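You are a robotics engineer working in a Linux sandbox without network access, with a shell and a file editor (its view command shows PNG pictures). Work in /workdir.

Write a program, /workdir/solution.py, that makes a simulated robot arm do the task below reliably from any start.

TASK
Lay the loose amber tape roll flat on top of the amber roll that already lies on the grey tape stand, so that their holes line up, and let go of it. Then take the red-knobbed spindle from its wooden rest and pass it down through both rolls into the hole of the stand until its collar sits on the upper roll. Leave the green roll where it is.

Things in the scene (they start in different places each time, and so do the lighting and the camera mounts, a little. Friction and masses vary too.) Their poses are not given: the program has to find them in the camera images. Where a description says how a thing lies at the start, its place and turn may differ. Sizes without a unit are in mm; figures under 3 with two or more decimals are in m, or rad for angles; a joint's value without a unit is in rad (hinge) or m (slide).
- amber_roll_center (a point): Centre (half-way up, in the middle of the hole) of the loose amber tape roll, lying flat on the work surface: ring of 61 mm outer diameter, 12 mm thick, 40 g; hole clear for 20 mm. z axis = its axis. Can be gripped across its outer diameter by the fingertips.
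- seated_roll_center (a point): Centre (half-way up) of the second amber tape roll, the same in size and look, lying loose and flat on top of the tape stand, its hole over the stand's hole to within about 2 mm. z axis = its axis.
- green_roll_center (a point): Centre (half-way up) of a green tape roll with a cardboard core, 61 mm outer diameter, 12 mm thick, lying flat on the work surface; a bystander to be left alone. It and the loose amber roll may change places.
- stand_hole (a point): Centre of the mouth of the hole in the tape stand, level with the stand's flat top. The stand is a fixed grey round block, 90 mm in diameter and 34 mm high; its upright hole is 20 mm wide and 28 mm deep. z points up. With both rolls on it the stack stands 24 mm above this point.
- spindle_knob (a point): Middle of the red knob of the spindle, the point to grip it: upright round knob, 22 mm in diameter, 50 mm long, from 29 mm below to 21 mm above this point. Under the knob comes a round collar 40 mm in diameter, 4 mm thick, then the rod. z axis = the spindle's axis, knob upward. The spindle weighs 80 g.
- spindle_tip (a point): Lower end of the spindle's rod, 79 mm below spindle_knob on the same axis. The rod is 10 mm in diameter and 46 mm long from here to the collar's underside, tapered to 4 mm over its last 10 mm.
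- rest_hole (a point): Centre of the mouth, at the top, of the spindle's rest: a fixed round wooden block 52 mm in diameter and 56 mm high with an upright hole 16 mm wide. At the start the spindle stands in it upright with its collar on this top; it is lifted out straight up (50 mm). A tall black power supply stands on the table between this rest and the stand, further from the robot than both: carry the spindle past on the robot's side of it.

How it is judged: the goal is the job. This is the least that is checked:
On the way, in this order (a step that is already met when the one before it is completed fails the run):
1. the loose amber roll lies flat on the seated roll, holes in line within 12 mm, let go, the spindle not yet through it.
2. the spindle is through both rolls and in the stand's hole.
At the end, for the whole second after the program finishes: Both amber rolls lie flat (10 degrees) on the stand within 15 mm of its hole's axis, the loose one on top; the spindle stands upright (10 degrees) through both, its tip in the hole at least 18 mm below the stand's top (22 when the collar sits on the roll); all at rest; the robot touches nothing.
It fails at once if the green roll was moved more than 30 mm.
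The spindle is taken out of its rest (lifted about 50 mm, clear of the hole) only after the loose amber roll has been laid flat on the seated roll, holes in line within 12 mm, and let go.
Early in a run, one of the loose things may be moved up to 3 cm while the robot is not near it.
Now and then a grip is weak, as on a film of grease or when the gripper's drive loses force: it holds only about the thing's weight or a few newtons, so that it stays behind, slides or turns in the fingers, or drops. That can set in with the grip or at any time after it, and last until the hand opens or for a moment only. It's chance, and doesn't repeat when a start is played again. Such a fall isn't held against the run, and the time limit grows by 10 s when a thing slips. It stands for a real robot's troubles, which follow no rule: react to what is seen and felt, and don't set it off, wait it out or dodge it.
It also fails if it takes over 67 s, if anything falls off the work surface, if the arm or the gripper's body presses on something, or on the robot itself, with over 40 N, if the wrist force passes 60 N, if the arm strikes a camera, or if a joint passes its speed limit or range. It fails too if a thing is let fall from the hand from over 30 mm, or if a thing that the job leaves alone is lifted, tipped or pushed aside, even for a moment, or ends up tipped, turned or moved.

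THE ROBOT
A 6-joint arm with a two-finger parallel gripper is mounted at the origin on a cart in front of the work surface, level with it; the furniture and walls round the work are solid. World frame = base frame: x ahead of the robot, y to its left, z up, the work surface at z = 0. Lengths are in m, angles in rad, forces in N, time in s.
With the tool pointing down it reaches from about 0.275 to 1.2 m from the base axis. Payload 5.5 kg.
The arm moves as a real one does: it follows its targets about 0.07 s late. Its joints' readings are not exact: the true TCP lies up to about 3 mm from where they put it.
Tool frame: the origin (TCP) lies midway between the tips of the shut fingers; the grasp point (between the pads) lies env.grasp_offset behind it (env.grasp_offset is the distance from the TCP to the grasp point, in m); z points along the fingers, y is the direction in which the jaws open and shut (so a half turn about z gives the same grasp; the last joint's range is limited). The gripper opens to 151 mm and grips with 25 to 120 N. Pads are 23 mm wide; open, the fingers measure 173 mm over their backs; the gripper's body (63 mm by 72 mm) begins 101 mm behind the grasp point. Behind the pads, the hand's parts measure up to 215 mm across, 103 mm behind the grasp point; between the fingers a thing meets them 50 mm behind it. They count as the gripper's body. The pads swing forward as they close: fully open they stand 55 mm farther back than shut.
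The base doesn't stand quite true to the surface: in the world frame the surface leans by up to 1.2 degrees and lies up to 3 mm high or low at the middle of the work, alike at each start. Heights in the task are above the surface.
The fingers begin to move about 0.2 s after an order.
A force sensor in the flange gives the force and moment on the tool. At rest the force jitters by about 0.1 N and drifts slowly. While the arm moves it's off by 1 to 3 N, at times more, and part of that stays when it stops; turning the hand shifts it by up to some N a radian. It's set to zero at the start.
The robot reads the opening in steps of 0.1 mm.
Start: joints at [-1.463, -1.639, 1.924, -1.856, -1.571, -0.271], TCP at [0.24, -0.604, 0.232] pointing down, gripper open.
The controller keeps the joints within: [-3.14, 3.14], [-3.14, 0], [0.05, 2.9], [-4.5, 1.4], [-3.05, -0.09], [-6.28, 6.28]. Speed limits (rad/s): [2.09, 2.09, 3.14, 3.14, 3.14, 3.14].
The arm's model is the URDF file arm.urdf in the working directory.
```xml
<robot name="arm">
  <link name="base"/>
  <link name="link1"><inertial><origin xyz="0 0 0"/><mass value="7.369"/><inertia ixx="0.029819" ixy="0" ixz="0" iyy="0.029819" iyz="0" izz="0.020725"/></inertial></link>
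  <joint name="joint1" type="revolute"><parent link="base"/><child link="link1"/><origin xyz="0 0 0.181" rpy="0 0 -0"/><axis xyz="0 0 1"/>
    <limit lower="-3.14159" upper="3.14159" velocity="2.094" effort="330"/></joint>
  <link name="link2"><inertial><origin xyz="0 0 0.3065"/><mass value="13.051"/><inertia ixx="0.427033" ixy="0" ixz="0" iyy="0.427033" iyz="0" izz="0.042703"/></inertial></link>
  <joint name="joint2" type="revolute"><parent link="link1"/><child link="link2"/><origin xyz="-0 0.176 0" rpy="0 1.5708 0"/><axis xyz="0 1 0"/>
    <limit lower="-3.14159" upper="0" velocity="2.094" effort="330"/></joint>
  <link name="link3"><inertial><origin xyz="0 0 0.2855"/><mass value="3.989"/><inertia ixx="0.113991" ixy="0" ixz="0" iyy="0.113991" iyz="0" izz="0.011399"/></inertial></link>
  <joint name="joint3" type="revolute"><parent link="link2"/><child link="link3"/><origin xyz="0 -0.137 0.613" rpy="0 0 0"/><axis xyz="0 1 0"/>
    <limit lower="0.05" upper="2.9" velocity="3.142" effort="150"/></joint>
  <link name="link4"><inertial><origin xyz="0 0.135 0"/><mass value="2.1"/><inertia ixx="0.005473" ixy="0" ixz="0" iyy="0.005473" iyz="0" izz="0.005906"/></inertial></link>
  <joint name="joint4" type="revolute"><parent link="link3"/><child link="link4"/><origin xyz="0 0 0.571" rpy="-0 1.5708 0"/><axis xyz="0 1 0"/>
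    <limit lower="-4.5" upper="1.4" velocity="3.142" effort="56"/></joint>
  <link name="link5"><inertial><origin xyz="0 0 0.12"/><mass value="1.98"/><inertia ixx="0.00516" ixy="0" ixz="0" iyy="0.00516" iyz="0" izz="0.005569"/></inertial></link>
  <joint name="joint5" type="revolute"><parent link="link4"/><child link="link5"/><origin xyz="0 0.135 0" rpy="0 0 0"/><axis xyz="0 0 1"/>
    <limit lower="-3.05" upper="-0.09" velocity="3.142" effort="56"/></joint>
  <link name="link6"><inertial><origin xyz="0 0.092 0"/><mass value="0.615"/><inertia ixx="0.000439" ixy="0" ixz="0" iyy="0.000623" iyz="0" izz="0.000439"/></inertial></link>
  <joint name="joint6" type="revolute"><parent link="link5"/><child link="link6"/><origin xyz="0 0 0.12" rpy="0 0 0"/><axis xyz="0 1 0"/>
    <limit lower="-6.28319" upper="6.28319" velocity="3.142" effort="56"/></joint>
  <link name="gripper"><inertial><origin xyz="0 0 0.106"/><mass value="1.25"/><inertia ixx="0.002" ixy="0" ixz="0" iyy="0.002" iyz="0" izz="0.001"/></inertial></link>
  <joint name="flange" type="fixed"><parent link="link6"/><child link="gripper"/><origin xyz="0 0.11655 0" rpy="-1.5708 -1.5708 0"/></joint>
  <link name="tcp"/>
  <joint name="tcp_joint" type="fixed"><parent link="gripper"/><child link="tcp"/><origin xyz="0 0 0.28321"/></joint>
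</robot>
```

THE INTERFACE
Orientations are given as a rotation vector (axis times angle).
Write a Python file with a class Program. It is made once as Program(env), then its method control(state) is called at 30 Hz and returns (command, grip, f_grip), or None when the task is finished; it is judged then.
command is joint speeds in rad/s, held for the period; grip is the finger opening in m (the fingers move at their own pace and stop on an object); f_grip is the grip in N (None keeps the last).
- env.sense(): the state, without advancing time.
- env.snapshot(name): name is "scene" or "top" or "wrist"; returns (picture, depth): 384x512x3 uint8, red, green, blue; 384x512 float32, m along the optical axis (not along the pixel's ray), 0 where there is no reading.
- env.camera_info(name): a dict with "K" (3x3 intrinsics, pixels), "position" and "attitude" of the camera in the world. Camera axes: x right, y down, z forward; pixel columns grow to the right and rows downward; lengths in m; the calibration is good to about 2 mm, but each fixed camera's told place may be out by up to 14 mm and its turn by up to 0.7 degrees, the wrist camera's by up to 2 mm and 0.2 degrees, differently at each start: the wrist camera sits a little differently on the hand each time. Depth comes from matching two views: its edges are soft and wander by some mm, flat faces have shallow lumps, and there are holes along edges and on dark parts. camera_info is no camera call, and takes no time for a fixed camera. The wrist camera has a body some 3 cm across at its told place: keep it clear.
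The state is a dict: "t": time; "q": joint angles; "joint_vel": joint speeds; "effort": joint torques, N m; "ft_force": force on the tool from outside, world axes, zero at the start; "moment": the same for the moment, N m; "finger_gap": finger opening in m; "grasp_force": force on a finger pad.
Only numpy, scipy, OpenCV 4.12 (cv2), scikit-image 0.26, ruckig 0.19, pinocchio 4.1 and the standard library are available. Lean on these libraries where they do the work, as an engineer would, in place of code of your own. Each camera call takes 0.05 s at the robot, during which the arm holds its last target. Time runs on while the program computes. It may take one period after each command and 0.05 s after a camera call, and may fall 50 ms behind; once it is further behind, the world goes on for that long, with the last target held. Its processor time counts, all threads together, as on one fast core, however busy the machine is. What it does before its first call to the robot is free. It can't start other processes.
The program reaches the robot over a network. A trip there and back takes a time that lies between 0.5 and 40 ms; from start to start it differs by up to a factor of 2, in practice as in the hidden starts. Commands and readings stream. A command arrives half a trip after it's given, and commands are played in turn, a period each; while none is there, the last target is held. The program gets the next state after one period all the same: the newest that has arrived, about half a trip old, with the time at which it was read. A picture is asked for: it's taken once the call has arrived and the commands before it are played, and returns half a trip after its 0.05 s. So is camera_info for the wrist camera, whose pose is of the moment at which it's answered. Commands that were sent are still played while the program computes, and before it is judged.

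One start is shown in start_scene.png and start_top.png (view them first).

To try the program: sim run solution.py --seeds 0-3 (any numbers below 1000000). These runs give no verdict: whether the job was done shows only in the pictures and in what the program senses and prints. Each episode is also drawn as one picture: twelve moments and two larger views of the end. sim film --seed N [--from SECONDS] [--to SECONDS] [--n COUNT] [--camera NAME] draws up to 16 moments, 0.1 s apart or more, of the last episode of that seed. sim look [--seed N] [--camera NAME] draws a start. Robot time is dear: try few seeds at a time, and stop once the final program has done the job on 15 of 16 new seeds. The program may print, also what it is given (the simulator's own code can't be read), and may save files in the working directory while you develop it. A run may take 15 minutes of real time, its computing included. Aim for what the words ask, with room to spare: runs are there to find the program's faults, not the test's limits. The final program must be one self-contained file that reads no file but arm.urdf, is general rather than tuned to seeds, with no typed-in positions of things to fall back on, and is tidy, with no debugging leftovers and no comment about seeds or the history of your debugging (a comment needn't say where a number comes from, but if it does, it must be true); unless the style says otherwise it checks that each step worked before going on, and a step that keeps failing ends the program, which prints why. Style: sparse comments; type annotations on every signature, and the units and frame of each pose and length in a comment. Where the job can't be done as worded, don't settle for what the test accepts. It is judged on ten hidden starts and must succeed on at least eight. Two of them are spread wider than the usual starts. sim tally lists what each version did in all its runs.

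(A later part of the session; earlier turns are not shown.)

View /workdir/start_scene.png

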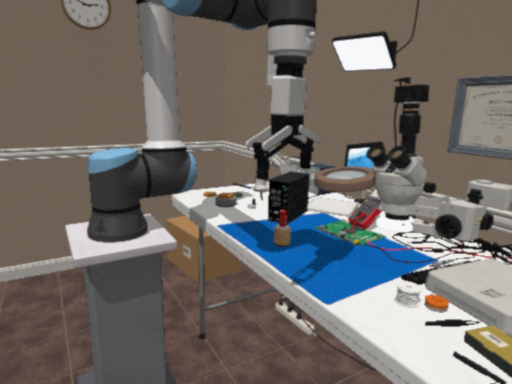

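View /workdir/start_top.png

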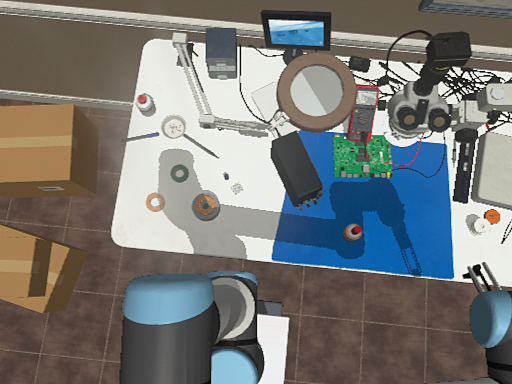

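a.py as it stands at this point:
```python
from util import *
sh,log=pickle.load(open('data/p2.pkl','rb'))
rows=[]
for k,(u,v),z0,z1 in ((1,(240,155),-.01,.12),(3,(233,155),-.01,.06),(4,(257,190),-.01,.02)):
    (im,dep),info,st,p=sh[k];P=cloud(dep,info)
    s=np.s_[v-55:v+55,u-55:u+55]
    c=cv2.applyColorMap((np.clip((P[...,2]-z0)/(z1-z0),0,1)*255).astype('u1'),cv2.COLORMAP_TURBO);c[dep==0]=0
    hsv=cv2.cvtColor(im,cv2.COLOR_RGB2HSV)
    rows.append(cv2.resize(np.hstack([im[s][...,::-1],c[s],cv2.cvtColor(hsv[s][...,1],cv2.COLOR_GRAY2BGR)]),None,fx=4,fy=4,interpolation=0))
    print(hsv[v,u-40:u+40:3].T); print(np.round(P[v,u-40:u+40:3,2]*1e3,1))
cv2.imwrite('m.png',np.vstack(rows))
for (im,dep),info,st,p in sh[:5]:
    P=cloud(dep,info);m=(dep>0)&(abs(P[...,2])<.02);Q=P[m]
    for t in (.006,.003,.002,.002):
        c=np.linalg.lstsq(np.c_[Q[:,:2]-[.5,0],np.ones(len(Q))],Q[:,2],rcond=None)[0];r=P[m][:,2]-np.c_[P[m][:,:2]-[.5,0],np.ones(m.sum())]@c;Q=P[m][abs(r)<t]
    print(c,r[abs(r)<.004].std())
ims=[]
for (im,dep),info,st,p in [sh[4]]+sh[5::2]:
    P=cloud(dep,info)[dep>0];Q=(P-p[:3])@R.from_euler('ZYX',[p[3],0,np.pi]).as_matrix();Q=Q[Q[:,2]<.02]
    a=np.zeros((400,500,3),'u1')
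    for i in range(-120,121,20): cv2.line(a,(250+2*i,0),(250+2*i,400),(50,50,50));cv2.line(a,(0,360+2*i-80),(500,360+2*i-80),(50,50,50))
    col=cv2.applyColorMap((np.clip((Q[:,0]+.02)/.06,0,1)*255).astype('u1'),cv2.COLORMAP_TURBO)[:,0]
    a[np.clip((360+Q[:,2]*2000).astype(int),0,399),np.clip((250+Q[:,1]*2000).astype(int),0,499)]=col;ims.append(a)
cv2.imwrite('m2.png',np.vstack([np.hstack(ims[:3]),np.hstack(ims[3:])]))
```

```bash
cd /workdir; cat > solution.py <<'E'
"""Stack the loose amber tape roll on the seated one, then pin both with the spindle.

Lengths are in m, angles in rad, forces in N and vectors in the world frame unless noted.
A pose is the TCP's [x, y, z, yaw, pitch] in the world frame. At zero pitch the tool points
down and yaw is the heading of tool x, the camera's side; pitch leans the hand to that side.
"""
from collections import deque
from collections.abc import Callable, Generator, Iterator, Sequence
from dataclasses import dataclass
from itertools import product
from typing import Any

import cv2
import numpy as np
import pinocchio as pin
import ruckig
from scipy import ndimage
from scipy.optimize import least_squares
from scipy.spatial import cKDTree
from scipy.spatial.transform import Rotation

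Array = np.ndarray
type Steps[T] = Generator[Array, None, T]  # yields joint speeds, rad/s

DT = 1 / 30  # s
UP = np.array([0.0, 0.0, 1.0])
ATTEMPTS = 5

# Sizes of the things, m.
ROLL_RADIUS, ROLL_CORE_RADIUS, ROLL_THICKNESS = 0.0305, 0.0185, 0.012
STAND_RADIUS, STAND_HEIGHT, REST_HEIGHT = 0.045, 0.034, 0.056
KNOB_RADIUS, KNOB_LENGTH, COLLAR_RADIUS, ROD_RADIUS = 0.011, 0.050, 0.020, 0.005
# Distances along the spindle from the top of its knob, m.
GRIP_POINT, COLLAR_UNDERSIDE, SPINDLE_LENGTH = 0.021, 0.054, 0.100

# The hand, m.
FINGER_LINK, PAD_HALF_WIDTH, WRIST_SETBACK = 0.0793, 0.0115, 0.40
ROLL_OPENING, KNOB_OPENING = 0.085, 0.050
SQUEEZE = 0.010  # the opening ordered is this much less than the thing's width
TIP_CLEARANCE = 0.0035  # fingertips above whatever a gripped thing lies on
TRAVEL_HEIGHT = 0.085  # of the fingertips or their load, above the work surface

GRIP_FORCE, TOUCH_FORCE, BUMP_FORCE = 50.0, 5.0, 15.0  # N
FAST, SLOW, CREEP = 0.45, 0.08, 0.015  # m/s
HOME_YAW, LOWEST_YAW = -np.pi, -5.0  # rad; the home yaw has the camera on the robot's side
MAX_LEAN = 0.8  # rad, of the hand when it takes a fallen spindle


class Failure(Exception):
    """The job cannot be finished."""


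class Setback(Exception):
    """A step went wrong and may be tried again."""


@dataclass
class Body:
    """A roll or the spindle, in the world frame unless noted."""
    top: Array  # centre of the roll's upper face or of the knob's end, m
    axis: Array  # unit vector pointing out of that face

    @property
    def tilt(self) -> float:
        """Angle from upright, rad."""
        return float(np.arccos(np.clip(self.axis[2], -1, 1)))

    @property
    def heading(self) -> float:
        """Direction of the tilt, rad."""
        return float(np.arctan2(self.axis[1], self.axis[0]))

    def in_tool(self, pose: Array) -> "Body":
        """From the world frame to the frame of the tool at a pose."""
        return Body((self.top - pose[:3]) @ attitude(pose), self.axis @ attitude(pose))

    def in_world(self, pose: Array) -> "Body":
        """From the frame of the tool at a pose to the world frame."""
        return Body(pose[:3] + attitude(pose) @ self.top, attitude(pose) @ self.axis)


# ---------------------------------------------------------------- geometry

def unit(vector: Array) -> Array:
    return vector / np.linalg.norm(vector, axis=-1, keepdims=True)


def apart(a: Array, b: Array) -> Array:
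    """Horizontal distance between world points, m."""
    return np.hypot(a[..., 0] - b[..., 0], a[..., 1] - b[..., 1])


def across(axis: Array) -> Array:
    """Two unit vectors, as rows, square to the axis and to each other."""
    return np.linalg.svd(axis[None])[2][1:]


def attitude(pose: Array) -> Array:
    """Tool-to-world rotation matrix of one pose or of each row of poses."""
    angles = np.concatenate([pose[..., 3:], np.full_like(pose[..., :1], np.pi)], axis=-1)
    return Rotation.from_euler("ZYX", angles).as_matrix()


def make_pose(position: Array, yaw: float, pitch: float = 0.0) -> Array:
    """Pose at a world position (m), with the yaw wrapped into the last joint's reach."""
    return np.r_[position, LOWEST_YAW + (yaw - LOWEST_YAW) % (2 * np.pi), pitch]


def shifted(pose: Array, offset: Array) -> Array:
    """The pose moved by a world offset, m."""
    return pose + np.r_[offset, 0, 0]


def at_height(pose: Array, z: float) -> Array:
    """The pose moved to world height z, m."""
    return shifted(pose, (z - pose[2]) * UP)


def yaws_about(yaw: float) -> Array:
    """Yaws up to a quarter turn either side, nearest first, rad."""
    return yaw + np.radians(sorted(range(-90, 91, 10), key=abs))


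def pad_setback(gap: float) -> float:
    """How far the fingertips stand behind the TCP at an opening, m."""
    return FINGER_LINK - float(np.sqrt(FINGER_LINK**2 - gap**2 / 4))


def finger_spheres(gap: float) -> Array:
    """Rows of [x, y, z, radius] in the tool frame, m."""
    return np.array([[x, side * (gap / 2 + 0.0055), -pad_setback(gap) - z, 0.0065]
                     for x, side, z in product((-0.006, 0.006), (-1, 1), (0.005, 0.02, 0.035))])


def hand_spheres(gap: float, camera: Array) -> Array:
    """Links, body, wrist and camera as rows of [x, y, z, radius] in the tool frame, m."""
    links = [[x, side * (gap / 2 + 0.014), -pad_setback(gap) - z, 0.019]
             for x, side, z in product((-0.012, 0.012), (-1, 1), (0.062, 0.088))]
    body = [[0, 0, -z, 0.05] for z in (0.14, 0.18, 0.22, 0.26, 0.30)]
    wrist = [[0, 0, -z, 0.07] for z in (0.35, WRIST_SETBACK)]
    return np.array([*links, *body, *wrist, [*camera, 0.03]])


def sphere_centres(poses: Array, spheres: Array) -> Array:
    """World positions (m) of tool-frame spheres, indexed by pose and sphere."""
    return poses[:, None, :3] + np.einsum("nij,sj->nsi", attitude(poses), spheres[:, :3])


def cylinder_distance(points: Array, body: Body, radius: float, start: float, end: float) -> Array:
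    """Signed distance (m) to the cylinder running from start to end (m) below the body's top."""
    offset = points - body.top
    along = -offset @ body.axis
    side = np.sqrt(np.maximum((offset**2).sum(-1) - along**2, 0)) - radius
    cap = np.abs(along - (start + end) / 2) - (end - start) / 2
    return np.minimum(np.maximum(side, cap), 0) + np.hypot(np.maximum(side, 0), np.maximum(cap, 0))


# ---------------------------------------------------------------- perception

class View:
    """One picture, with a world ray and a world point (m) for each pixel."""

    def __init__(self, env: Any, camera: str) -> None:
        rgb, self.depth = env.snapshot(camera)
        info = env.camera_info(camera)
        rows, cols = np.indices(self.depth.shape, dtype=np.float32)
        to_world = Rotation.from_rotvec(info["attitude"]).as_matrix() @ np.linalg.inv(info["K"])
        self.origin = np.asarray(info["position"], dtype=np.float32)
        self.rays = cv2.transform(cv2.merge([cols, rows, np.ones_like(cols)]), to_world)
        self.points = self.origin + self.rays * self.depth[..., None]
        self.valid = self.depth > 0
        hue, saturation, value = cv2.split(cv2.cvtColor(rgb, cv2.COLOR_RGB2HSV))
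        on_bench = ~self.valid | (self.points[..., 2] > -0.04)
        warm = (hue >= 7) & (hue <= 26) & (value > 20) & on_bench
        self.amber = warm & (saturation > 130)
        self.wood = warm & (saturation > 45)
        self.red = ((hue < 7) | (hue > 170)) & (saturation > 120) & (value > 20) & on_bench
        self.green = (hue > 50) & (hue < 90) & (saturation > 70)
        self.black = value < 30

    def blobs(self, mask: Array, least: int) -> Iterator[Array]:
        """Connected regions of at least so many pixels, with pinholes and hairlines closed."""
        closed = cv2.morphologyEx(mask.view(np.uint8), cv2.MORPH_CLOSE, np.ones((3, 3), np.uint8))
        _, labels, stats, _ = cv2.connectedComponentsWithStats(closed)
        for label in np.flatnonzero(stats[1:, cv2.CC_STAT_AREA] >= least) + 1:
            if self.valid[labels == label].sum() >= least / 2:
                yield labels == label

    def interior(self, mask: Array) -> Array:
        """World points (m) of a region, away from its soft edges."""
        core = cv2.erode(mask.view(np.uint8), np.ones((3, 3), np.uint8)).view(bool)
        return self.points[core & self.valid].astype(float)

    def outline(self, mask: Array, hiding: Array) -> Array:
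        """World rays through a region's border, except where it meets the hiding region."""
        rays = []
        for a, b in ((np.s_[1:], np.s_[:-1]), (np.s_[:, 1:], np.s_[:, :-1])):
            border = (mask[a] != mask[b]) & ~hiding[a] & ~hiding[b]
            rays.append((self.rays[a][border] + self.rays[b][border]) / 2)
        return np.concatenate(rays).astype(float)

    def in_front_of(self, mask: Array) -> Array:
        """Pixels at or beside things that may hide part of a region."""
        nearest = np.percentile(self.depth[mask & self.valid], 5)
        hiding = ~mask & (self.black | (self.valid & (self.depth < nearest - 0.015)))
        return cv2.dilate(hiding.view(np.uint8), np.ones((3, 3), np.uint8)).view(bool)

    def on_plane(self, rays: Array, point: Array, normal: Array) -> Array:
        """World points (m) where rays meet a plane."""
        return self.origin + rays * ((point - self.origin) @ normal / (rays @ normal))[:, None]

    def surface_height(self, near: Array) -> float:
        """World z (m) of the work surface round a point."""
        z = self.points[..., 2]
        return float(np.median(z[self.valid & (apart(self.points, near) < 0.08) & (abs(z) < 0.025)]))

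    def clutter(self, near: Array, low: float, high: float) -> Array:
        """World points (m) round a point, between two heights, without the fringes of taller things."""
        z = self.points[..., 2]
        tall = cv2.dilate((self.valid & (z > high)).view(np.uint8), np.ones((15, 15), np.uint8))
        mask = self.valid & (tall == 0) & (z > low) & (apart(self.points, near) < 0.13)
        return self.interior(mask)


def dominant_plane(points: Array) -> tuple[Array, Array]:
    """A point (m) and the upward normal of the plane that most of the points lie on."""
    rng = np.random.default_rng(0)
    sample = points[rng.integers(len(points), size=400)]
    a, b, c = points[rng.integers(len(points), size=(3, 80))]
    normals = unit(np.cross(b - a, c - a) + 1e-12)
    votes = (abs(normals @ sample.T - (normals * a).sum(1)[:, None]) < 0.0015).sum(1)
    centre, normal = a[votes.argmax()], normals[votes.argmax()]
    for _ in range(3):
        inliers = points[abs((points - centre) @ normal) < 0.002]
        centre = inliers.mean(0)
        normal = np.linalg.eigh((inliers - centre).T @ (inliers - centre))[1][:, 0]
    return centre, normal * np.sign(normal[2])


def fit_centre(misfit: Callable[[Array], Array], reach: float) -> tuple[Array, Array]:
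    """The 2-D offset (m), within reach, that best zeroes the misfits, and those misfits (m)."""
    steps = np.arange(-reach, reach + 0.001, 0.002)
    grid = np.stack(np.meshgrid(steps, steps), -1).reshape(-1, 1, 2)
    start = grid[np.minimum(abs(misfit(grid)), 0.002).sum(-1).argmin(), 0]
    fit = least_squares(misfit, start, loss="cauchy", f_scale=0.0008, x_scale=0.001, max_nfev=15)
    return fit.x, fit.fun


def fit_roll(view: View, rays: Array, points: Array) -> Body | None:
    """The roll whose upper face best explains the outline rays and surface points."""
    centre, normal = dominant_plane(points)
    basis = across(normal)
    edge = (view.on_plane(rays, centre, normal) - centre) @ basis.T
    to_camera = unit(basis @ (view.origin - centre))

    def misfit(offset: Array) -> Array:
        spoke = edge - offset
        radius = np.hypot(spoke[..., 0], spoke[..., 1])
        return np.where(radius > (ROLL_RADIUS + ROLL_CORE_RADIUS) / 2,
                        radius - ROLL_RADIUS, radius - ROLL_CORE_RADIUS)

    offset, errors = fit_centre(misfit, 0.024)
    # On the camera's side the outer outline belongs to the roll's wall, not to its face.
    spokes = edge - offset
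    wall = (np.hypot(*spokes.T) > ROLL_RADIUS - 0.004) & (unit(spokes) @ to_camera > 0.1)
    if (~wall).sum() < 30:
        return None
    edge = spokes[~wall]
    correction, errors = fit_centre(misfit, 0.002)
    spokes = (edge - correction)[abs(errors) < 0.0015]
    sectors = np.histogram(np.arctan2(*spokes.T), bins=18, range=(-np.pi, np.pi))[0]
    roll = Body(centre + (offset + correction) @ basis, normal)
    face = points[abs((points - centre) @ normal) < 0.002]
    on_ring = abs(np.linalg.norm(face - roll.top, axis=1) - (ROLL_RADIUS + ROLL_CORE_RADIUS) / 2) < 0.008
    return roll if (sectors > 1).sum() >= 9 and on_ring.mean() > 0.75 else None


def find_rolls(view: View) -> list[Body]:
    """The amber rolls in a wrist picture, highest first."""
    rolls = []
    for blob in view.blobs(view.amber, 250):
        rays, points = view.outline(blob, view.in_front_of(blob)), view.interior(blob)
        rays = rays[::len(rays) // 300 + 1]
        while len(points) > 150 and len(rays) > 30 and (roll := fit_roll(view, rays, points)):
            rolls.append(roll)
            points = points[cylinder_distance(points, roll, ROLL_RADIUS, 0, ROLL_THICKNESS) > 0.003]
    return sorted(rolls, key=lambda roll: -roll.top[2])


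def find_hole(view: View, guess: Array) -> Array | None:
    """The mouth of the stand's hole (world, m), from the rim of the stand's top."""
    z = view.points[..., 2]
    near = view.valid & (apart(view.points, guess) < STAND_RADIUS + 0.04)
    face = near & ~view.amber & (abs(z - guess[2]) < 0.012)
    if face.sum() < 300:
        return None
    level = np.r_[guess[:2], np.median(z[face])]
    block = cv2.medianBlur((near & (z > level[2] - 0.006)).view(np.uint8), 5).view(bool)
    hiding = cv2.dilate((view.valid & (z > level[2] + 0.04)).view(np.uint8), np.ones((9, 9), np.uint8))
    edge = (view.on_plane(view.outline(block, hiding.view(bool))[::2], level, UP) - level)[:, :2]
    if len(edge) < 50:
        return None
    offset, errors = fit_centre(lambda xy: apart(edge, xy) - STAND_RADIUS, 0.036)
    spokes = (edge - offset)[abs(errors) < 0.002]
    sectors = np.histogram(np.arctan2(*spokes.T), bins=18, range=(-np.pi, np.pi))[0]
    return level + np.r_[offset, 0] if (sectors > 1).sum() >= 10 else None


def shank_distance(points: Array, spindle: Body) -> Array:
    """Signed distance (m) to the spindle's collar and rod."""
    return np.minimum(cylinder_distance(points, spindle, COLLAR_RADIUS, KNOB_LENGTH, COLLAR_UNDERSIDE),
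                      cylinder_distance(points, spindle, ROD_RADIUS, KNOB_LENGTH, SPINDLE_LENGTH))


def fit_spindle(view: View, blob: Array, guess: Body | None) -> tuple[float, Body] | None:
    """Fit the spindle to a red region: its misfit (m) and its pose, if it is the spindle."""
    knob = view.interior(blob)
    rays = unit(view.outline(blob, view.in_front_of(blob)))
    if len(knob) < 40 or len(rays) < 10:
        return None
    middle = np.median(knob, axis=0)
    knob, rays = knob[::len(knob) // 150 + 1], rays[::len(rays) // 70 + 1]
    ranges = np.linalg.norm(middle - view.origin) + np.arange(-0.039, 0.05, 0.0015)
    sightlines = view.origin + rays[:, None] * ranges[:, None]
    metal = view.interior(~blob & ~view.wood & ~view.black & (apart(view.points, middle) < 0.09))
    metal = metal[np.linalg.norm(metal - middle, axis=1) < 0.09]

    def knob_misfit(body: Body) -> Array:
        surface = cylinder_distance(knob, body, KNOB_RADIUS, 0, KNOB_LENGTH)
        outline = cylinder_distance(sightlines, body, KNOB_RADIUS, 0, KNOB_LENGTH).min(1)
        return np.r_[0.5 * surface, outline]

    def refine(body: Body, shank: Array) -> Body:
        basis = across(body.axis)

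        def moved(step: Array) -> Body:
            axis = unit(body.axis + step[3:] @ basis / GRIP_POINT)
            return Body(body.top + step[:3] + GRIP_POINT * (axis - body.axis), axis)

        def misfit(step: Array) -> Array:
            return np.r_[knob_misfit(moved(step)), 0.5 * shank_distance(shank, moved(step))]

        return moved(least_squares(misfit, np.zeros(5), loss="soft_l1", f_scale=0.0007,
                                   x_scale=0.01, max_nfev=12, ftol=1e-3).x)

    def shank_points(body: Body) -> Array:
        return metal[abs(shank_distance(metal, body)) < 0.002]

    def collar_support(body: Body) -> int:
        return int((abs(cylinder_distance(metal, body, COLLAR_RADIUS - 0.002, KNOB_LENGTH,
                                          COLLAR_UNDERSIDE)) < 0.0015).sum())

    def cost(body: Body) -> float:
        return float(np.minimum(abs(knob_misfit(body)), 0.003).mean())

    if guess is None:
        centre = middle + 0.7 * KNOB_RADIUS * unit(middle - view.origin)
        length = np.linalg.eigh(np.cov(knob.T))[1][:, 2]
        starts = [Body(centre + length * KNOB_LENGTH / 2, length),
                  Body(np.r_[middle[:2], np.percentile(knob[:, 2], 90)], UP)]
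    else:
        starts = [guess]
    body = min((refine(start, metal[:0]) for start in starts), key=cost)
    if guess is None:
        body = max(body, Body(body.top - KNOB_LENGTH * body.axis, -body.axis), key=collar_support)
    shank = shank_points(body)
    body = refine(body, shank[::len(shank) // 120 + 1])
    if cost(body) > 0.001 or collar_support(body) < 15:
        return None
    return cost(body), body


def find_spindle(view: View, near: Array, reach: float, guess: Body | None = None) -> Body | None:
    """The spindle in a wrist picture, if its knob is within reach (m) of a world point."""
    red = view.red & (~view.valid | (apart(view.points, near) < reach))
    joined = cv2.morphologyEx(red.view(np.uint8), cv2.MORPH_CLOSE, np.ones((5, 5), np.uint8)).view(bool)
    fits = [fit for blob in view.blobs(joined, 150) if (fit := fit_spindle(view, blob, guess))]
    return min(fits, key=lambda fit: fit[0])[1] if fits else None


class Survey:
    """Rough places of the things and a map of the obstacles, from the top camera."""

    CELL = 0.01  # m
    CORNER = np.array([0.1, -1.0, 0.0])  # of the map, world frame, m
    SHAPE = (95, 180, 55)

    def __init__(self, view: View, hand: Array) -> None:
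        """hand is the TCP's world position (m) in the picture."""
        x, z = view.points[..., 0], view.points[..., 2]
        bench = view.valid & (x > 0.28) & (z > -0.05) & (z < 0.6) & (apart(view.points, hand) > 0.17)
        centre, normal = dominant_plane(view.points[bench & (z < 0.05)][::7].astype(float))
        points = view.points.copy()
        points[..., 2] = (view.points - centre) @ normal
        self.knob = self._find_knob(view, points, bench)
        self.hole, self.roll = self._find_rolls(view, points, bench)
        self.shift = np.zeros(3)  # from the top camera's world to the wrist camera's, m
        self._build_map(points[bench], view.green[bench])

    @staticmethod
    def _find_knob(view: View, points: Array, bench: Array) -> Array:
        """Top of the red thing of the right height that has the most wood under it."""
        wood = points[view.wood & bench]
        wood = wood[(wood[:, 2] > 0.015) & (wood[:, 2] < REST_HEIGHT + 0.03)]
        tops = [np.median(points[blob & bench], axis=0) for blob in view.blobs(view.red & bench, 12)]
        support = [(apart(wood, top) < 0.035).sum() * (0.06 < top[2] < 0.14) for top in tops]
        if max(support, default=0) < 10:
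            raise Failure("the spindle is not to be seen in its rest")
        return np.r_[tops[int(np.argmax(support))][:2], REST_HEIGHT + COLLAR_UNDERSIDE]

    def _find_rolls(self, view: View, points: Array, bench: Array) -> tuple[Array, Array]:
        """The stand's hole and the top of the loose roll, from the roundest amber rings."""
        seated, loose = [], []
        for blob in view.blobs(view.amber & (bench | ~view.valid), 50):
            level = np.median(view.points[blob & view.valid], axis=0)
            ring = view.on_plane(view.rays[blob], level, UP)[:, :2]
            centre = np.array(cv2.minEnclosingCircle(ring.astype(np.float32))[0])
            misfit = abs(apart(ring, centre) - (ROLL_RADIUS + ROLL_CORE_RADIUS) / 2).mean()
            height = np.median(points[blob & view.valid, 2])
            if misfit < 0.0055 and height < 0.07 and apart(centre, self.knob) > 0.06:
                (seated if height > 0.027 else loose).append((misfit, *centre))
        if not seated or not loose:
            raise Failure("the two amber rolls are not both to be seen")
        return np.r_[min(seated)[1:], STAND_HEIGHT], np.r_[min(loose)[1:], ROLL_THICKNESS]

    def _build_map(self, points: Array, green: Array) -> None:
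        at_rest = apart(points, self.knob) < 0.04
        points[at_rest, 2] = np.minimum(points[at_rest, 2], REST_HEIGHT)
        cells = np.rint((points - self.CORNER) / self.CELL).astype(int)[:, :2]
        inside = ((cells >= 0) & (cells < self.SHAPE[:2])).all(1)
        heights = np.full(self.SHAPE[:2], -1.0)
        np.maximum.at(heights, tuple(cells[inside].T), points[inside, 2])
        levels = np.arange(self.SHAPE[2]) * self.CELL
        solid = (levels <= heights[..., None]) & (heights[..., None] > 0.03)
        self.distance = ndimage.distance_transform_edt(~solid, sampling=self.CELL)
        bare = abs(heights) < 0.01
        bare[tuple(cells[inside & green].T)] = False
        roomy = ndimage.distance_transform_edt(bare, sampling=self.CELL) > 0.07
        self.bare_spots = self.CORNER + np.pad(np.argwhere(roomy), ((0, 0), (0, 1))) * self.CELL

    def clearance(self, poses: Array, spheres: Array) -> Array:
        """For each pose, the least distance (m) from tool-frame spheres to an obstacle."""
        cells = (sphere_centres(poses, spheres) - self.shift - self.CORNER) / self.CELL
        distance = ndimage.map_coordinates(self.distance, np.moveaxis(cells, -1, 0), order=1, mode="nearest")
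        return (distance - spheres[:, 3]).min(1)


# ---------------------------------------------------------------- motion

def trajectory(waypoints: Sequence[Array], speed: float) -> Array:
    """One pose per period along straight legs with rounded corners, at up to speed m/s."""
    planner, request, leg = ruckig.Ruckig(5), ruckig.InputParameter(5), ruckig.Trajectory(5)
    request.synchronization = ruckig.Synchronization.Phase
    request.max_velocity = [speed] * 3 + [1.6, 1.0]
    request.max_acceleration = [1.2] * 3 + [4.0, 3.0]
    request.max_jerk = [8.0] * 3 + [25.0, 20.0]
    steps = np.zeros((1, 5))
    for change in np.diff(waypoints, axis=0):
        if abs(change).max() < 1e-5:
            continue
        request.target_position = np.where(abs(change) < 1e-7, 0, change).tolist()
        planner.calculate(request, leg)
        times = np.linspace(0, leg.duration, int(leg.duration / DT) + 2)
        new = np.diff([leg.at_time(t)[0] for t in times], axis=0)
        overlap = min(8, len(steps) // 2, len(new) // 2)
        steps[len(steps) - overlap:] += new[:overlap]
        steps = np.vstack([steps, new[overlap:]])
    return waypoints[0] + np.cumsum(steps, axis=0)


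class Arm:
    """Cartesian moves and gripping, watched through the force sensor and the finger gap."""

    def __init__(self, env: Any) -> None:
        self.model = pin.buildModelFromUrdf("arm.urdf")
        self.data = self.model.createData()
        self.tcp = self.model.getFrameId("tcp")
        self.forces: deque[Array] = deque(maxlen=4)
        self.update(env.sense())
        self.q = np.array(self.state["q"])  # the joint targets, rad
        frame = self.frame(self.q)
        self.pose = make_pose(frame.translation, np.arctan2(frame.rotation[1, 0], frame.rotation[0, 0]))
        self.opening = ROLL_OPENING  # m
        self.held_width: float | None = None  # m

    def update(self, state: dict[str, Any]) -> None:
        self.state = state
        self.forces.append(np.array(state["ft_force"]))

    def frame(self, q: Array) -> pin.SE3:
        """The tool frame in the world, m."""
        pin.framesForwardKinematics(self.model, self.data, q)
        return self.data.oMf[self.tcp].copy()

    def joint_path(self, poses: Array) -> Array:
        q, path = self.q, []
        for pose, rotation in zip(poses, attitude(poses)):
            for _ in range(2):
                error = pin.log6(self.frame(q).actInv(pin.SE3(rotation, pose[:3]))).vector
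                q = q + np.linalg.solve(pin.computeFrameJacobian(self.model, self.data, q, self.tcp), error)
            path.append(q)
        joints = np.array(path)
        if ((joints < self.model.lowerPositionLimit + 0.03) | (joints > self.model.upperPositionLimit - 0.03)).any():
            raise Setback("a move would leave the joints' range")
        return joints

    @property
    def lost_hold(self) -> bool:
        return self.held_width is not None and self.state["finger_gap"] < self.held_width - 0.6 * SQUEEZE

    def wait(self, seconds: float) -> Steps[None]:
        for _ in range(round(seconds / DT)):
            yield np.zeros(6)

    def settle(self) -> Steps[None]:
        for _ in range(20):
            yield np.zeros(6)
            if abs(self.state["q"] - self.q).max() < 3e-4:
                break

    def feel(self, waypoints: Sequence[Array], speed: float, force: float) -> Steps[bool]:
        """Move through poses. On meeting the force, ease back along the path and return True."""
        poses = trajectory([self.pose, *waypoints], speed)
        path = np.hstack([self.joint_path(poses), poses])
        usage = abs(np.diff(path[:, :6], axis=0)) / DT / self.model.velocityLimit
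        rate = 0.8 / usage.max(initial=0.8)
        last, index, braking = len(path) - 1, 0.0, 0.0
        unloaded = np.mean(self.forces, axis=0)

        def step_to(place: float) -> Array:
            whole, part = divmod(place, 1)
            row = (1 - part) * path[int(whole)] + part * path[min(int(whole) + 1, last)]
            command, self.q, self.pose = (row[:6] - self.q) / DT, row[:6], row[6:]
            return command

        while index < last and rate > 0:
            index = min(index + rate, last)
            yield step_to(index)
            if np.linalg.norm(self.forces[-1] - unloaded) > force:
                for share in (0.5, 1, 1, 1, 0.5):
                    index = max(index - share * rate, 0)
                    yield step_to(index)
                return True
            if self.lost_hold and not braking:
                braking = rate / 8
            rate -= braking
        if self.lost_hold:
            raise Setback("the thing slipped out of the fingers")
        return False

    def move(self, *waypoints: Array, speed: float = FAST) -> Steps[None]:
        if (yield from self.feel(waypoints, speed, BUMP_FORCE)):
            raise Setback("the hand met something on its way")

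    def set_fingers(self, opening: float) -> Steps[None]:
        """Order an opening (m) and wait until the fingers reach it or stop on something."""
        self.opening = opening
        gaps: deque[float] = deque(maxlen=4)
        for tick in range(45):
            gaps.append(self.state["finger_gap"])
            if abs(gaps[-1] - opening) < 0.001 or (tick > 14 and max(gaps) - min(gaps) < 0.0003):
                break
            yield np.zeros(6)

    def grip(self, width: float) -> Steps[None]:
        """Close on a thing of this width, m."""
        yield from self.set_fingers(width - SQUEEZE)
        if abs(self.state["finger_gap"] - width) > 0.005:
            raise Setback("the fingers did not close on the thing")
        self.held_width = width

    def release(self, opening: float) -> Steps[None]:
        self.held_width = None
        yield from self.set_fingers(opening)


# ---------------------------------------------------------------- the job

class Program:
    def __init__(self, env: Any) -> None:
        self.env = env
        self.arm = Arm(env)
        self.steps = self.run()

    def control(self, state: dict[str, Any]) -> tuple[Array, float, float] | None:
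        self.arm.update(state)
        command = next(self.steps, None)
        return None if command is None else (command, self.arm.opening, GRIP_FORCE)

    def report(self, message: str) -> None:
        print(f"{self.arm.state['t']:5.1f} s: {message}")

    def run(self) -> Steps[None]:
        try:
            self.survey = Survey(View(self.env, "top"), self.arm.pose[:3])
            camera = np.array(self.env.camera_info("wrist")["position"])
            self.camera = self.arm.frame(self.arm.q).actInv(camera)  # tool frame, m
            self.hole = self.survey.hole  # world frame, m
            self.last_seen = self.survey.roll  # of the thing being handled, world frame, m
            yield from self.persist(self.stack_rolls, "stacking the rolls")
            self.last_seen = self.survey.knob + self.survey.shift
            yield from self.persist(self.seat_spindle, "seating the spindle")
        except Failure as failure:
            self.report(f"giving up: {failure}")
        yield from self.arm.settle()

    def persist(self, step: Callable[[], Steps[bool]], name: str) -> Steps[None]:
        """Repeat a step until it finds its work done."""
        for _ in range(ATTEMPTS + 1):
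            try:
                if (yield from step()):
                    self.report(f"{name}: done")
                    return
            except Setback as setback:
                self.report(f"{name}: {setback}")
                yield from self.recover()
        raise Failure(f"{name} keeps failing")

    def recover(self) -> Steps[None]:
        """Empty the hand, setting down first whatever it still holds."""
        arm = self.arm
        yield from arm.settle()
        if arm.held_width is None:
            yield from arm.release(max(arm.opening, arm.state["finger_gap"] + 0.02))
            return
        width, still_held = arm.held_width, not arm.lost_hold
        arm.held_width, self.last_seen = None, arm.pose[:3]
        if still_held:
            yield from arm.feel([at_height(arm.pose, self.surface + 0.01)], 2 * CREEP, TOUCH_FORCE)
        yield from arm.release(width + 0.025)

    @property
    def surface(self) -> float:
        """World z (m) of the work surface at the stand."""
        return self.hole[2] - STAND_HEIGHT

    # Getting about.

    def clearance(self, poses: Array, gap: float) -> Array:
        """For each pose, the room (m) between the hand at this opening and the obstacles or the base."""
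        wrist = poses[:, :3] - WRIST_SETBACK * attitude(poses)[..., 2]
        room = self.survey.clearance(poses, hand_spheres(gap, self.camera))
        return np.minimum(room, apart(wrist, np.zeros(3)) - 0.29)

    def choose(self, poses: Sequence[Array], gap: float, clutter: Array | None = None) -> Array | None:
        """The first of the poses with ample room, else the roomiest; None if all collide."""
        candidates = np.array(poses)
        room = np.minimum(self.clearance(candidates, gap), 0.03)
        if clutter is not None and len(clutter):
            fingers = finger_spheres(gap)
            distance = cKDTree(clutter).query(sphere_centres(candidates, fingers), distance_upper_bound=0.04)[0]
            room = np.minimum(room, 1.5 * (distance - fingers[:, 3]).min(1))
        return candidates[room.argmax()] if room.max() > 0 else None

    def route(self, goal: Array, height: float) -> list[Array]:
        """Waypoints to a pose: up to a world height (m), across on the robot's side of tall things, down."""
        start = self.arm.pose
        gap = max(self.arm.opening, self.arm.state["finger_gap"])
        best, most_room = [], -np.inf
        for lift in (0.0, 0.06, 0.14):
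            z = max(height, start[2], goal[2]) + lift
            a, b = at_height(start, z), at_height(goal, z)
            options = [[a, b]]
            for lane, enter, leave in product(np.arange(max(a[0], b[0]), 0.37, -0.015), (0.3, 0), (0.7, 1)):
                options.append([a, *(np.r_[lane, (a + share * (b - a))[1:]] for share in (enter, leave)), b])
            for option in options:
                legs = [np.linspace(p, q, 16) for p, q in zip(option, option[1:])]
                room = self.clearance(np.vstack(legs), gap).min()
                if room > most_room:
                    best, most_room = option, room
                if room >= min(0.04, self.clearance(np.array([a, b]), gap).min() - 0.003):
                    return [*option, goal]
        if most_room < 0.005:
            raise Setback("there is no clear way for the hand")
        return [*best, goal]

    def travel(self, goal: Array, load_depth: float = 0.0) -> Steps[None]:
        """Go to a pose with a load that hangs so far (m) below the TCP."""
        yield from self.arm.move(*self.route(goal, self.surface + TRAVEL_HEIGHT + load_depth))

    def look(self) -> Steps[View]:
        yield from self.arm.settle()
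        return View(self.env, "wrist")

    def look_at(self, point: Array, height: float) -> Steps[View]:
        """Take a wrist picture of a world point with the TCP at least so far (m) above the surface."""
        poses = [make_pose(np.r_[point[:2] - back * np.array([np.cos(yaw), np.sin(yaw)]), self.surface + z], yaw)
                 for z in (height, height + 0.07, height + 0.14) for yaw in yaws_about(HOME_YAW) for back in (0.025, 0)]
        pose = self.choose(poses, self.arm.opening)
        if pose is None:
            raise Setback("there is no room to look from")
        yield from self.travel(pose)
        return (yield from self.look())

    def search(self, find: Callable[[View], Body | None], height: float) -> Steps[tuple[Body, View]]:
        """Find a thing at or round where it was last seen, and measure it at rest from close above."""
        spot = self.last_seen
        for offset in ((0, 0), (0, 0), (0, 0.18), (0, -0.18), (0.12, 0)):
            view = yield from self.look_at(spot + np.r_[offset, 0], height)
            body = find(view)
            if body is not None:
                break
            height = 0.22
        else:
            raise Failure("the thing to be handled is nowhere to be seen")
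        for _ in range(10):
            self.last_seen = body.top
            if apart(body.top, spot) < 0.004:
                return body, view
            spot = body.top
            if apart(spot, self.arm.pose) > 0.06 or height > 0.2:
                height = 0.15
                view = yield from self.look_at(spot, height)
            else:
                yield from self.arm.wait(0.1)
                view = yield from self.look()
            body = find(view) or body
        raise Setback("the thing does not come to rest")

    # The rolls.

    def is_stacked(self, roll: Body, layer: int, tolerance: float) -> bool:
        """Whether a roll lies flat as the given layer on the stand, within a tolerance (m) of its axis."""
        return (abs(roll.top[2] - self.hole[2] - layer * ROLL_THICKNESS) < 0.004 and roll.tilt < 0.1
                and apart(roll.top, self.hole) < tolerance)

    def stack_rolls(self) -> Steps[bool]:
        self.arm.opening = ROLL_OPENING
        view = yield from self.look_at(self.hole, 0.115)
        hole = find_hole(view, self.hole)
        if hole is None:
            raise Setback("the stand is not where it was expected")
        self.hole, self.stand_yaw = hole, self.arm.pose[3]
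        self.survey.shift = hole - self.survey.hole
        rolls = find_rolls(view)
        upper = next((roll for roll in rolls if apart(roll.top, hole) < STAND_RADIUS), None)
        if upper is None:
            raise Setback("no roll is to be seen on the stand")
        if self.is_stacked(upper, 2, 0.004):
            return True
        if self.is_stacked(upper, 1, 0.006):
            seat = np.r_[(hole[:2] + upper.top[:2]) / 2, upper.top[2]]
            self.last_seen = next((roll.top for roll in rolls if roll is not upper), self.last_seen)
            roll, view = yield from self.search(self.find_loose_roll, 0.095)
        else:
            layer = 1 if upper.top[2] < hole[2] + 1.4 * ROLL_THICKNESS else 2
            roll, seat = upper, hole + (layer - 1) * ROLL_THICKNESS * UP
        yield from self.pick_roll(roll, view)
        yield from self.place_roll(seat)
        return False

    def find_loose_roll(self, view: View) -> Body | None:
        return next((roll for roll in find_rolls(view) if not self.is_stacked(roll, 1, 0.015)), None)

    def pick_roll(self, roll: Body, view: View) -> Steps[None]:
        arm = self.arm
        if roll.tilt < 0.1:
            roll, angles = Body(roll.top, UP), [(yaw, 0.0) for yaw in yaws_about(HOME_YAW)]
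        else:
            angles = [(yaw, np.arctan(np.tan(roll.tilt) * np.cos(yaw - roll.heading)))
                      for yaw in np.add.outer((0, 0.25, -0.25, 0.5, -0.5), (roll.heading, roll.heading + np.pi)).flat]
        depth = ROLL_THICKNESS - TIP_CLEARANCE + pad_setback(2 * ROLL_RADIUS)
        clutter = view.clutter(roll.top, max(view.surface_height(roll.top), roll.top[2] - ROLL_THICKNESS) + 0.004,
                               arm.pose[2] - 0.005)
        clutter = clutter[cylinder_distance(clutter, roll, ROLL_RADIUS, 0, ROLL_THICKNESS) > 0.005]
        grasp = self.choose([make_pose(roll.top - depth * roll.axis, yaw, np.clip(pitch, -MAX_LEAN, MAX_LEAN))
                             for yaw, pitch in angles], ROLL_OPENING, clutter)
        if grasp is None:
            raise Setback("there is no room for the fingers beside the roll")
        arm.opening = ROLL_OPENING
        yield from self.travel(shifted(grasp, 0.022 * roll.axis))
        yield from arm.move(grasp, speed=SLOW)
        yield from arm.grip(2 * ROLL_RADIUS)
        yield from arm.move(at_height(grasp, max(self.surface + TRAVEL_HEIGHT, grasp[2] + 0.02)), speed=0.2)

    def held_roll(self) -> Steps[Body]:
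        """The roll in the fingers, in the tool frame."""
        for _ in range(2):
            view = yield from self.look()
            for roll in find_rolls(view):
                if np.linalg.norm(roll.top - self.arm.pose[:3]) < 0.028:
                    return roll.in_tool(self.arm.pose)
        raise Setback("the roll is not to be seen in the fingers")

    def upright_pose(self, held: Body, top: Array, yaw: float) -> Array:
        """The pose that stands a held thing (tool frame) upright with its top at a world point, m."""
        pitch = -np.arctan2(held.axis[0], -held.axis[2])
        pose = make_pose(top, yaw, pitch if abs(pitch) > 0.05 else 0.0)
        return shifted(pose, -attitude(pose) @ held.top)

    def place_roll(self, seat: Array) -> Steps[None]:
        """Lay the held roll with the centre of its underside at a world point, m."""
        arm = self.arm
        yield from self.travel(make_pose(np.r_[seat[:2], self.surface + TRAVEL_HEIGHT], self.stand_yaw))
        held = yield from self.held_roll()
        pose = self.upright_pose(held, seat + ROLL_THICKNESS * UP, self.stand_yaw)
        yield from arm.move(shifted(pose, 0.015 * UP), shifted(pose, 0.004 * UP), speed=SLOW)
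        yield from arm.settle()
        yield from arm.feel([shifted(pose, -0.0015 * UP)], CREEP, TOUCH_FORCE)
        yield from arm.release(ROLL_OPENING)

    # The spindle.

    def seat_spindle(self) -> Steps[bool]:
        self.arm.opening = KNOB_OPENING
        spindle, view = yield from self.search(lambda view: find_spindle(view, self.arm.pose, 0.3), 0.155)
        seated_top = self.hole + (2 * ROLL_THICKNESS + COLLAR_UNDERSIDE) * UP
        if spindle.tilt < 0.15 and apart(spindle.top, seated_top) < 0.012 and abs(spindle.top[2] - seated_top[2]) < 0.0035:
            return True
        held = yield from self.pick_spindle(spindle, view)
        yield from self.insert_spindle(held, seated_top)
        return False

    def knob_grasp(self, spindle: Body, yaw: float, pitch: float, floor: float) -> Array:
        """The pose that reaches furthest over the knob, clear of the collar and of a floor (world z, m)."""
        pose = make_pose(spindle.top - GRIP_POINT * spindle.axis, yaw, pitch)
        approach = attitude(pose)[:, 2]
        cosine = float(np.clip(-approach @ spindle.axis, 0.1, 1))
        to_collar = (KNOB_LENGTH - GRIP_POINT - 0.006 - PAD_HALF_WIDTH * np.sqrt(1 - cosine**2)) / cosine
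        to_floor = (pose[2] - floor - TIP_CLEARANCE - PAD_HALF_WIDTH * abs(np.sin(pitch))) / np.cos(pitch)
        return shifted(pose, min(to_collar, to_floor, 0.023) * approach)

    def pick_spindle(self, spindle: Body, view: View) -> Steps[Body]:
        """Take the spindle up, standing or fallen, and return it in the tool frame."""
        arm = self.arm
        floor = view.surface_height(spindle.top)
        clutter = view.clutter(spindle.top, floor + 0.005, arm.pose[2] - 0.005)
        clutter = clutter[np.minimum(cylinder_distance(clutter, spindle, KNOB_RADIUS + 0.003, 0, KNOB_LENGTH),
                                     shank_distance(clutter, spindle)) > 0.005]
        if spindle.tilt < 0.12:
            spindle, clutter = Body(spindle.top, UP), None
            angles = [(yaw, 0.0) for yaw in yaws_about(HOME_YAW)]
        else:
            angles = [(spindle.heading, min(spindle.tilt, MAX_LEAN))]
        grasp = self.choose([self.knob_grasp(spindle, *pair, floor) for pair in angles], KNOB_OPENING, clutter)
        leaning_fits = grasp is not None
        if not leaning_fits:
            grasp = self.choose([self.knob_grasp(spindle, spindle.heading + turn, 0.0, floor) for turn in (0, np.pi)],
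                                KNOB_OPENING, clutter)
        if grasp is None:
            raise Setback("there is no room for the fingers beside the spindle")
        yield from self.travel(shifted(grasp, -0.05 * attitude(grasp)[:, 2]))
        yield from arm.move(grasp, speed=SLOW)
        yield from arm.grip(2 * KNOB_RADIUS)
        held = spindle.in_tool(grasp)
        if not leaning_fits:
            held = yield from self.regrip(held, spindle.top[2], floor)
        way_out = spindle.axis if spindle.tilt < MAX_LEAN else UP
        yield from arm.move(shifted(arm.pose, 0.06 * way_out), speed=0.12)
        return held

    def regrip(self, held: Body, top_height: float, floor: float) -> Steps[Body]:
        """Lay the spindle (tool frame) where the hand has room to lean, and take it again leaning."""
        arm = self.arm
        lying = held.in_world(arm.pose)
        spots = self.survey.bare_spots[::5] + self.survey.shift
        spots = spots[np.argsort(apart(spots, lying.top))]
        options = [make_pose(np.r_[spot[:2], floor + 0.015], heading, MAX_LEAN)
                   for spot in spots[:60] for heading in (-np.pi / 2, np.pi / 2)]
        site = self.choose(options, KNOB_OPENING) if options else None
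        if site is None:
            raise Setback("there is no room to turn the spindle")
        down = make_pose(np.r_[site[:2], arm.pose[2]], arm.pose[3] + site[3] - lying.heading)
        yield from self.travel(shifted(down, 0.012 * UP))
        yield from arm.settle()
        yield from arm.feel([shifted(down, -0.008 * UP)], CREEP, TOUCH_FORCE)
        lying = held.in_world(arm.pose)
        pitch = MAX_LEAN * np.sign(np.cos(arm.pose[3] - lying.heading))
        grasp = self.knob_grasp(lying, arm.pose[3], pitch, floor + lying.top[2] - top_height)
        yield from arm.release(2 * KNOB_RADIUS + 0.008)
        yield from arm.move(shifted((arm.pose + grasp) / 2, 0.002 * UP), grasp)
        yield from arm.grip(2 * KNOB_RADIUS)
        return lying.in_tool(grasp)

    def held_spindle(self, expected: Body) -> Steps[tuple[Body, View]]:
        """The spindle in the fingers, measured in the tool frame."""
        pose = self.arm.pose
        for guess in (expected.in_world(pose), None):
            view = yield from self.look()
            spindle = find_spindle(view, pose, 0.07, guess)
            if spindle is not None and np.linalg.norm(spindle.top - pose[:3]) < 0.07:
                return spindle.in_tool(pose), view
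        raise Setback("the spindle is not to be seen in the fingers")

    def hover_pose(self, held: Body, top: Array) -> Array:
        """A roomy pose that holds the spindle (tool frame) upright with its top at a world point, m."""
        poses = [self.upright_pose(held, top, yaw) for yaw in yaws_about(self.stand_yaw)]
        if abs(poses[0][4]) > 0.3:
            poses = [self.upright_pose(held, top, yaw) for yaw in yaws_about(np.sign(poses[0][4]) * np.pi / 2)]
        pose = self.choose(poses, KNOB_OPENING)
        if pose is None:
            raise Setback("there is no room for the hand over the stand")
        return pose

    def insert_spindle(self, held: Body, seated_top: Array) -> Steps[None]:
        """Carry the spindle (tool frame) to the stand and lower its top to a world point, m."""
        arm = self.arm
        stroke = SPINDLE_LENGTH - COLLAR_UNDERSIDE
        held, _ = yield from self.held_spindle(held)
        hover = self.hover_pose(held, seated_top + (stroke + 0.022) * UP)
        yield from self.travel(hover, hover[2] - self.surface - TRAVEL_HEIGHT)
        for _ in range(ATTEMPTS):
            held, view = yield from self.held_spindle(held)
            hole = find_hole(view, self.hole) if abs(arm.pose[4]) > 0.3 else None
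            top = seated_top if hole is None else seated_top + hole - self.hole
            pose = self.upright_pose(held, top, hover[3])
            yield from arm.move(shifted(pose, (stroke + 0.008) * UP), speed=SLOW)
            yield from arm.settle()
            blocked = yield from arm.feel([shifted(pose, 0.004 * UP)], 2.5 * CREEP, 1.5 * TOUCH_FORCE)
            if not blocked or arm.pose[2] < pose[2] + 0.008:
                yield from arm.settle()
                yield from arm.feel([shifted(pose, -0.002 * UP)], CREEP, TOUCH_FORCE)
                yield from arm.release(KNOB_OPENING)
                self.last_seen = top
                return
            self.report("the spindle caught on its way in")
            yield from arm.move(at_height(arm.pose, pose[2] + stroke + 0.015), speed=SLOW)
        raise Setback("the spindle does not go into the hole")
E
cat > devtail.py <<'E'

import pickle, time, os, traceback
_P=Program; _V=View
class _Env:
    def __init__(s,env,rec): s.e=env; s.rec=rec
    def sense(s): return s.e.sense()
    def snapshot(s,n):
        r=s.e.snapshot(n); s.rec.append({'name':n,'shot':r,'pose':s.p.arm.pose.copy(),'t':s.p.arm.state['t']}); return r
    def camera_info(s,n):
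        r=s.e.camera_info(n)
        if s.rec[-1]['name']==n: s.rec[-1]['info']=r
        return r
def _wrap(name):
    f=globals()[name]
    def g(*a,**k):
        t=time.process_time(); r=f(*a,**k)
        def fmt(b):
            if isinstance(b,Body): return f"{np.round(b.top*1e3,1)} tilt {np.degrees(b.tilt):.1f} hd {np.degrees(b.heading):.0f}"
            if isinstance(b,list): return '; '.join(map(fmt,b))
            return None if b is None else np.round(b*1e3,1)
        if VERBOSE: print(f"   {CUR.arm.state['t']:.1f} {name} [{(time.process_time()-t)*1e3:.0f}ms] tcp {np.round(CUR.arm.pose[:3]*1e3,1)} {np.round(CUR.arm.pose[3:],2)} -> {fmt(r)}")
        return r
    globals()[name]=g
for _n in ('find_rolls','find_hole','find_spindle'): _wrap(_n)
VERBOSE=True
def inject(p,state,out): return out
class Program(_P):
    def __init__(s,env):
        global CUR; CUR=s
        s.rec=[]; s.log=[]; e=_Env(env,s.rec); e.p=s; super().__init__(e); s.id=int(time.time()*1000)%10**8
    def control(s,state):
        try: out=super().control(state)
        except Exception: print(traceback.format_exc()); out=None
        if out is not None: out=inject(s,state,out)
        s.log.append((state,s.arm.pose.copy(),s.arm.opening))
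        if out is None or (state['t']>64 and len(s.log)%90==0):
            pickle.dump((s.rec,s.log),open(f'data/r{s.id}.pkl','wb')); print('saved',s.id)
        return out
E
cat > off.py <<'E'
import pickle,numpy as np,cv2,time,glob,sys
import solution as S
np.set_printoptions(precision=4,suppress=True,linewidth=160)
class E:
    def __init__(s,shot,info): s.a=shot;s.b=info
    def snapshot(s,n): return s.a
    def camera_info(s,n): return s.b
def V(shot,info): return S.View(E(shot,info),'x')
def load(i): return pickle.load(open(f'data/r{i}.pkl','rb'))
def sheet(i,ks=None,n=3):
    rec,_=load(i); rec=rec[1:] if ks is None else [rec[k] for k in ks]
    ims=[cv2.putText(r['shot'][0][...,::-1].copy(),'%.1f'%r['t'],(5,20),0,.6,(0,255,255),2) for r in rec]
    ims+=[ims[0]*0]*(-len(ims)%n)
    cv2.imwrite('m.png',np.vstack([np.hstack(ims[k:k+n]) for k in range(0,len(ims),n)]))
E
cat > a.py <<'E'
from off import *
for f in sorted(glob.glob('data/probe_*.pkl')):
    d=pickle.load(open(f,'rb'));t=time.time();s=S.Survey(V(*d['top']),np.array([.24,-.6,.23]));print(s.hole,s.roll,s.knob,len(s.bare_spots),time.time()-t)
sh,log=pickle.load(open('data/p2.pkl','rb'))
for shot,info,st,p in sh[:5]+sh[5::2]:
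    t=time.time();v=V(shot,info);t1=time.time();r=S.find_rolls(v);t2=time.time();h=S.find_hole(v,np.array([.45,.15,.034]));t3=time.time();k=S.find_spindle(v,p,.3)
    print(p,r,h,k,np.diff([t,t1,t2,t3,time.time()]),sep='\n   ')
E
python a.py
```

```text
[0.4855 0.1829 0.034 ] [0.6197 0.2829 0.012 ] [ 0.4421 -0.4388  0.11  ] 201 0.13562941551208496
[0.4361 0.1482 0.034 ] [0.5711 0.3915 0.012 ] [ 0.412  -0.2957  0.11  ] 246 0.09330248832702637
[ 0.4551 -0.0133  0.034 ] [0.5225 0.218  0.012 ] [ 0.5313 -0.4237  0.11  ] 182 0.07961893081665039
[0.4223 0.0689 0.034 ] [0.5884 0.2972 0.012 ] [ 0.3802 -0.2281  0.11  ] 219 0.07756328582763672
[ 0.42   -0.3     0.27   -3.1416  0.    ]
   []
   None
   Body(top=array([ 0.404 , -0.2978,  0.117 ]), axis=array([-0.0421,  0.0134,  0.999 ]))
   [0.0025 0.0004 0.0017 0.0341]
[ 0.42   -0.3     0.15   -3.1416  0.    ]
   []
   None
   Body(top=array([ 0.4044, -0.2996,  0.1167]), axis=array([-0.0363,  0.0016,  0.9993]))
   [0.0023 0.0004 0.0016 0.0381]
[ 0.42    0.25    0.25   -3.1416  0.    ]
   [Body(top=array([0.4252, 0.1465, 0.0497]), axis=array([0.0024, 0.0054, 1.    ])), Body(top=array([0.5737, 0.3997, 0.0125]), axis=array([-0.003 , -0.0059,  1.    ]))]
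   [0.4248 0.1498 0.0371]
   None
   [0.0022 0.0167 0.0065 0.0017]
[ 0.44    0.15    0.11   -3.1416  0.    ]
   [Body(top=array([0.4253, 0.1468, 0.049 ]), axis=array([0.0063, 0.008 , 0.9999])), Body(top=array([0.5742, 0.3992, 0.0116]), axis=array([0.0102, 0.0008, 0.9999]))]
   [0.4246 0.1486 0.0365]
   None
   [0.002  0.0148 0.0073 0.0018]
[ 0.56    0.38    0.07   -3.1416  0.    ]
   [Body(top=array([0.5749, 0.4013, 0.0128]), axis=array([0.0057, 0.0078, 1.    ]))]
   None
   None
   [0.002  0.0076 0.0015 0.0016]
[ 0.56    0.38    0.07   -3.1416  0.    ]
   [Body(top=array([0.5748, 0.4013, 0.0128]), axis=array([0.0073, 0.0064, 1.    ]))]
   None
   None
   [0.002  0.0077 0.0016 0.0017]
[ 0.56    0.38    0.07   -3.1416  0.    ]
   [Body(top=array([0.5748, 0.4013, 0.0128]), axis=array([0.0097, 0.0089, 0.9999]))]
   None
   None
   [0.0021 0.0076 0.0017 0.0017]
[ 0.56    0.38    0.07   -3.1416  0.    ]
   [Body(top=array([0.5747, 0.4011, 0.0127]), axis=array([0.0072, 0.0091, 0.9999]))]
   None
   None
   [0.0022 0.0075 0.0017 0.0017]
[ 0.56    0.38    0.07   -3.1416  0.    ]
   [Body(top=array([0.5746, 0.4   , 0.0128]), axis=array([0.0067, 0.008 , 0.9999]))]
   None
   None
   [0.0022 0.0072 0.0017 0.0017]
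[ 0.56    0.38    0.07   -3.1416  0.    ]
   [Body(top=array([0.5745, 0.4005, 0.0128]), axis=array([0.0018, 0.0074, 1.    ]))]
   None
   None
   [0.0024 0.0092 0.0017 0.0018]
```

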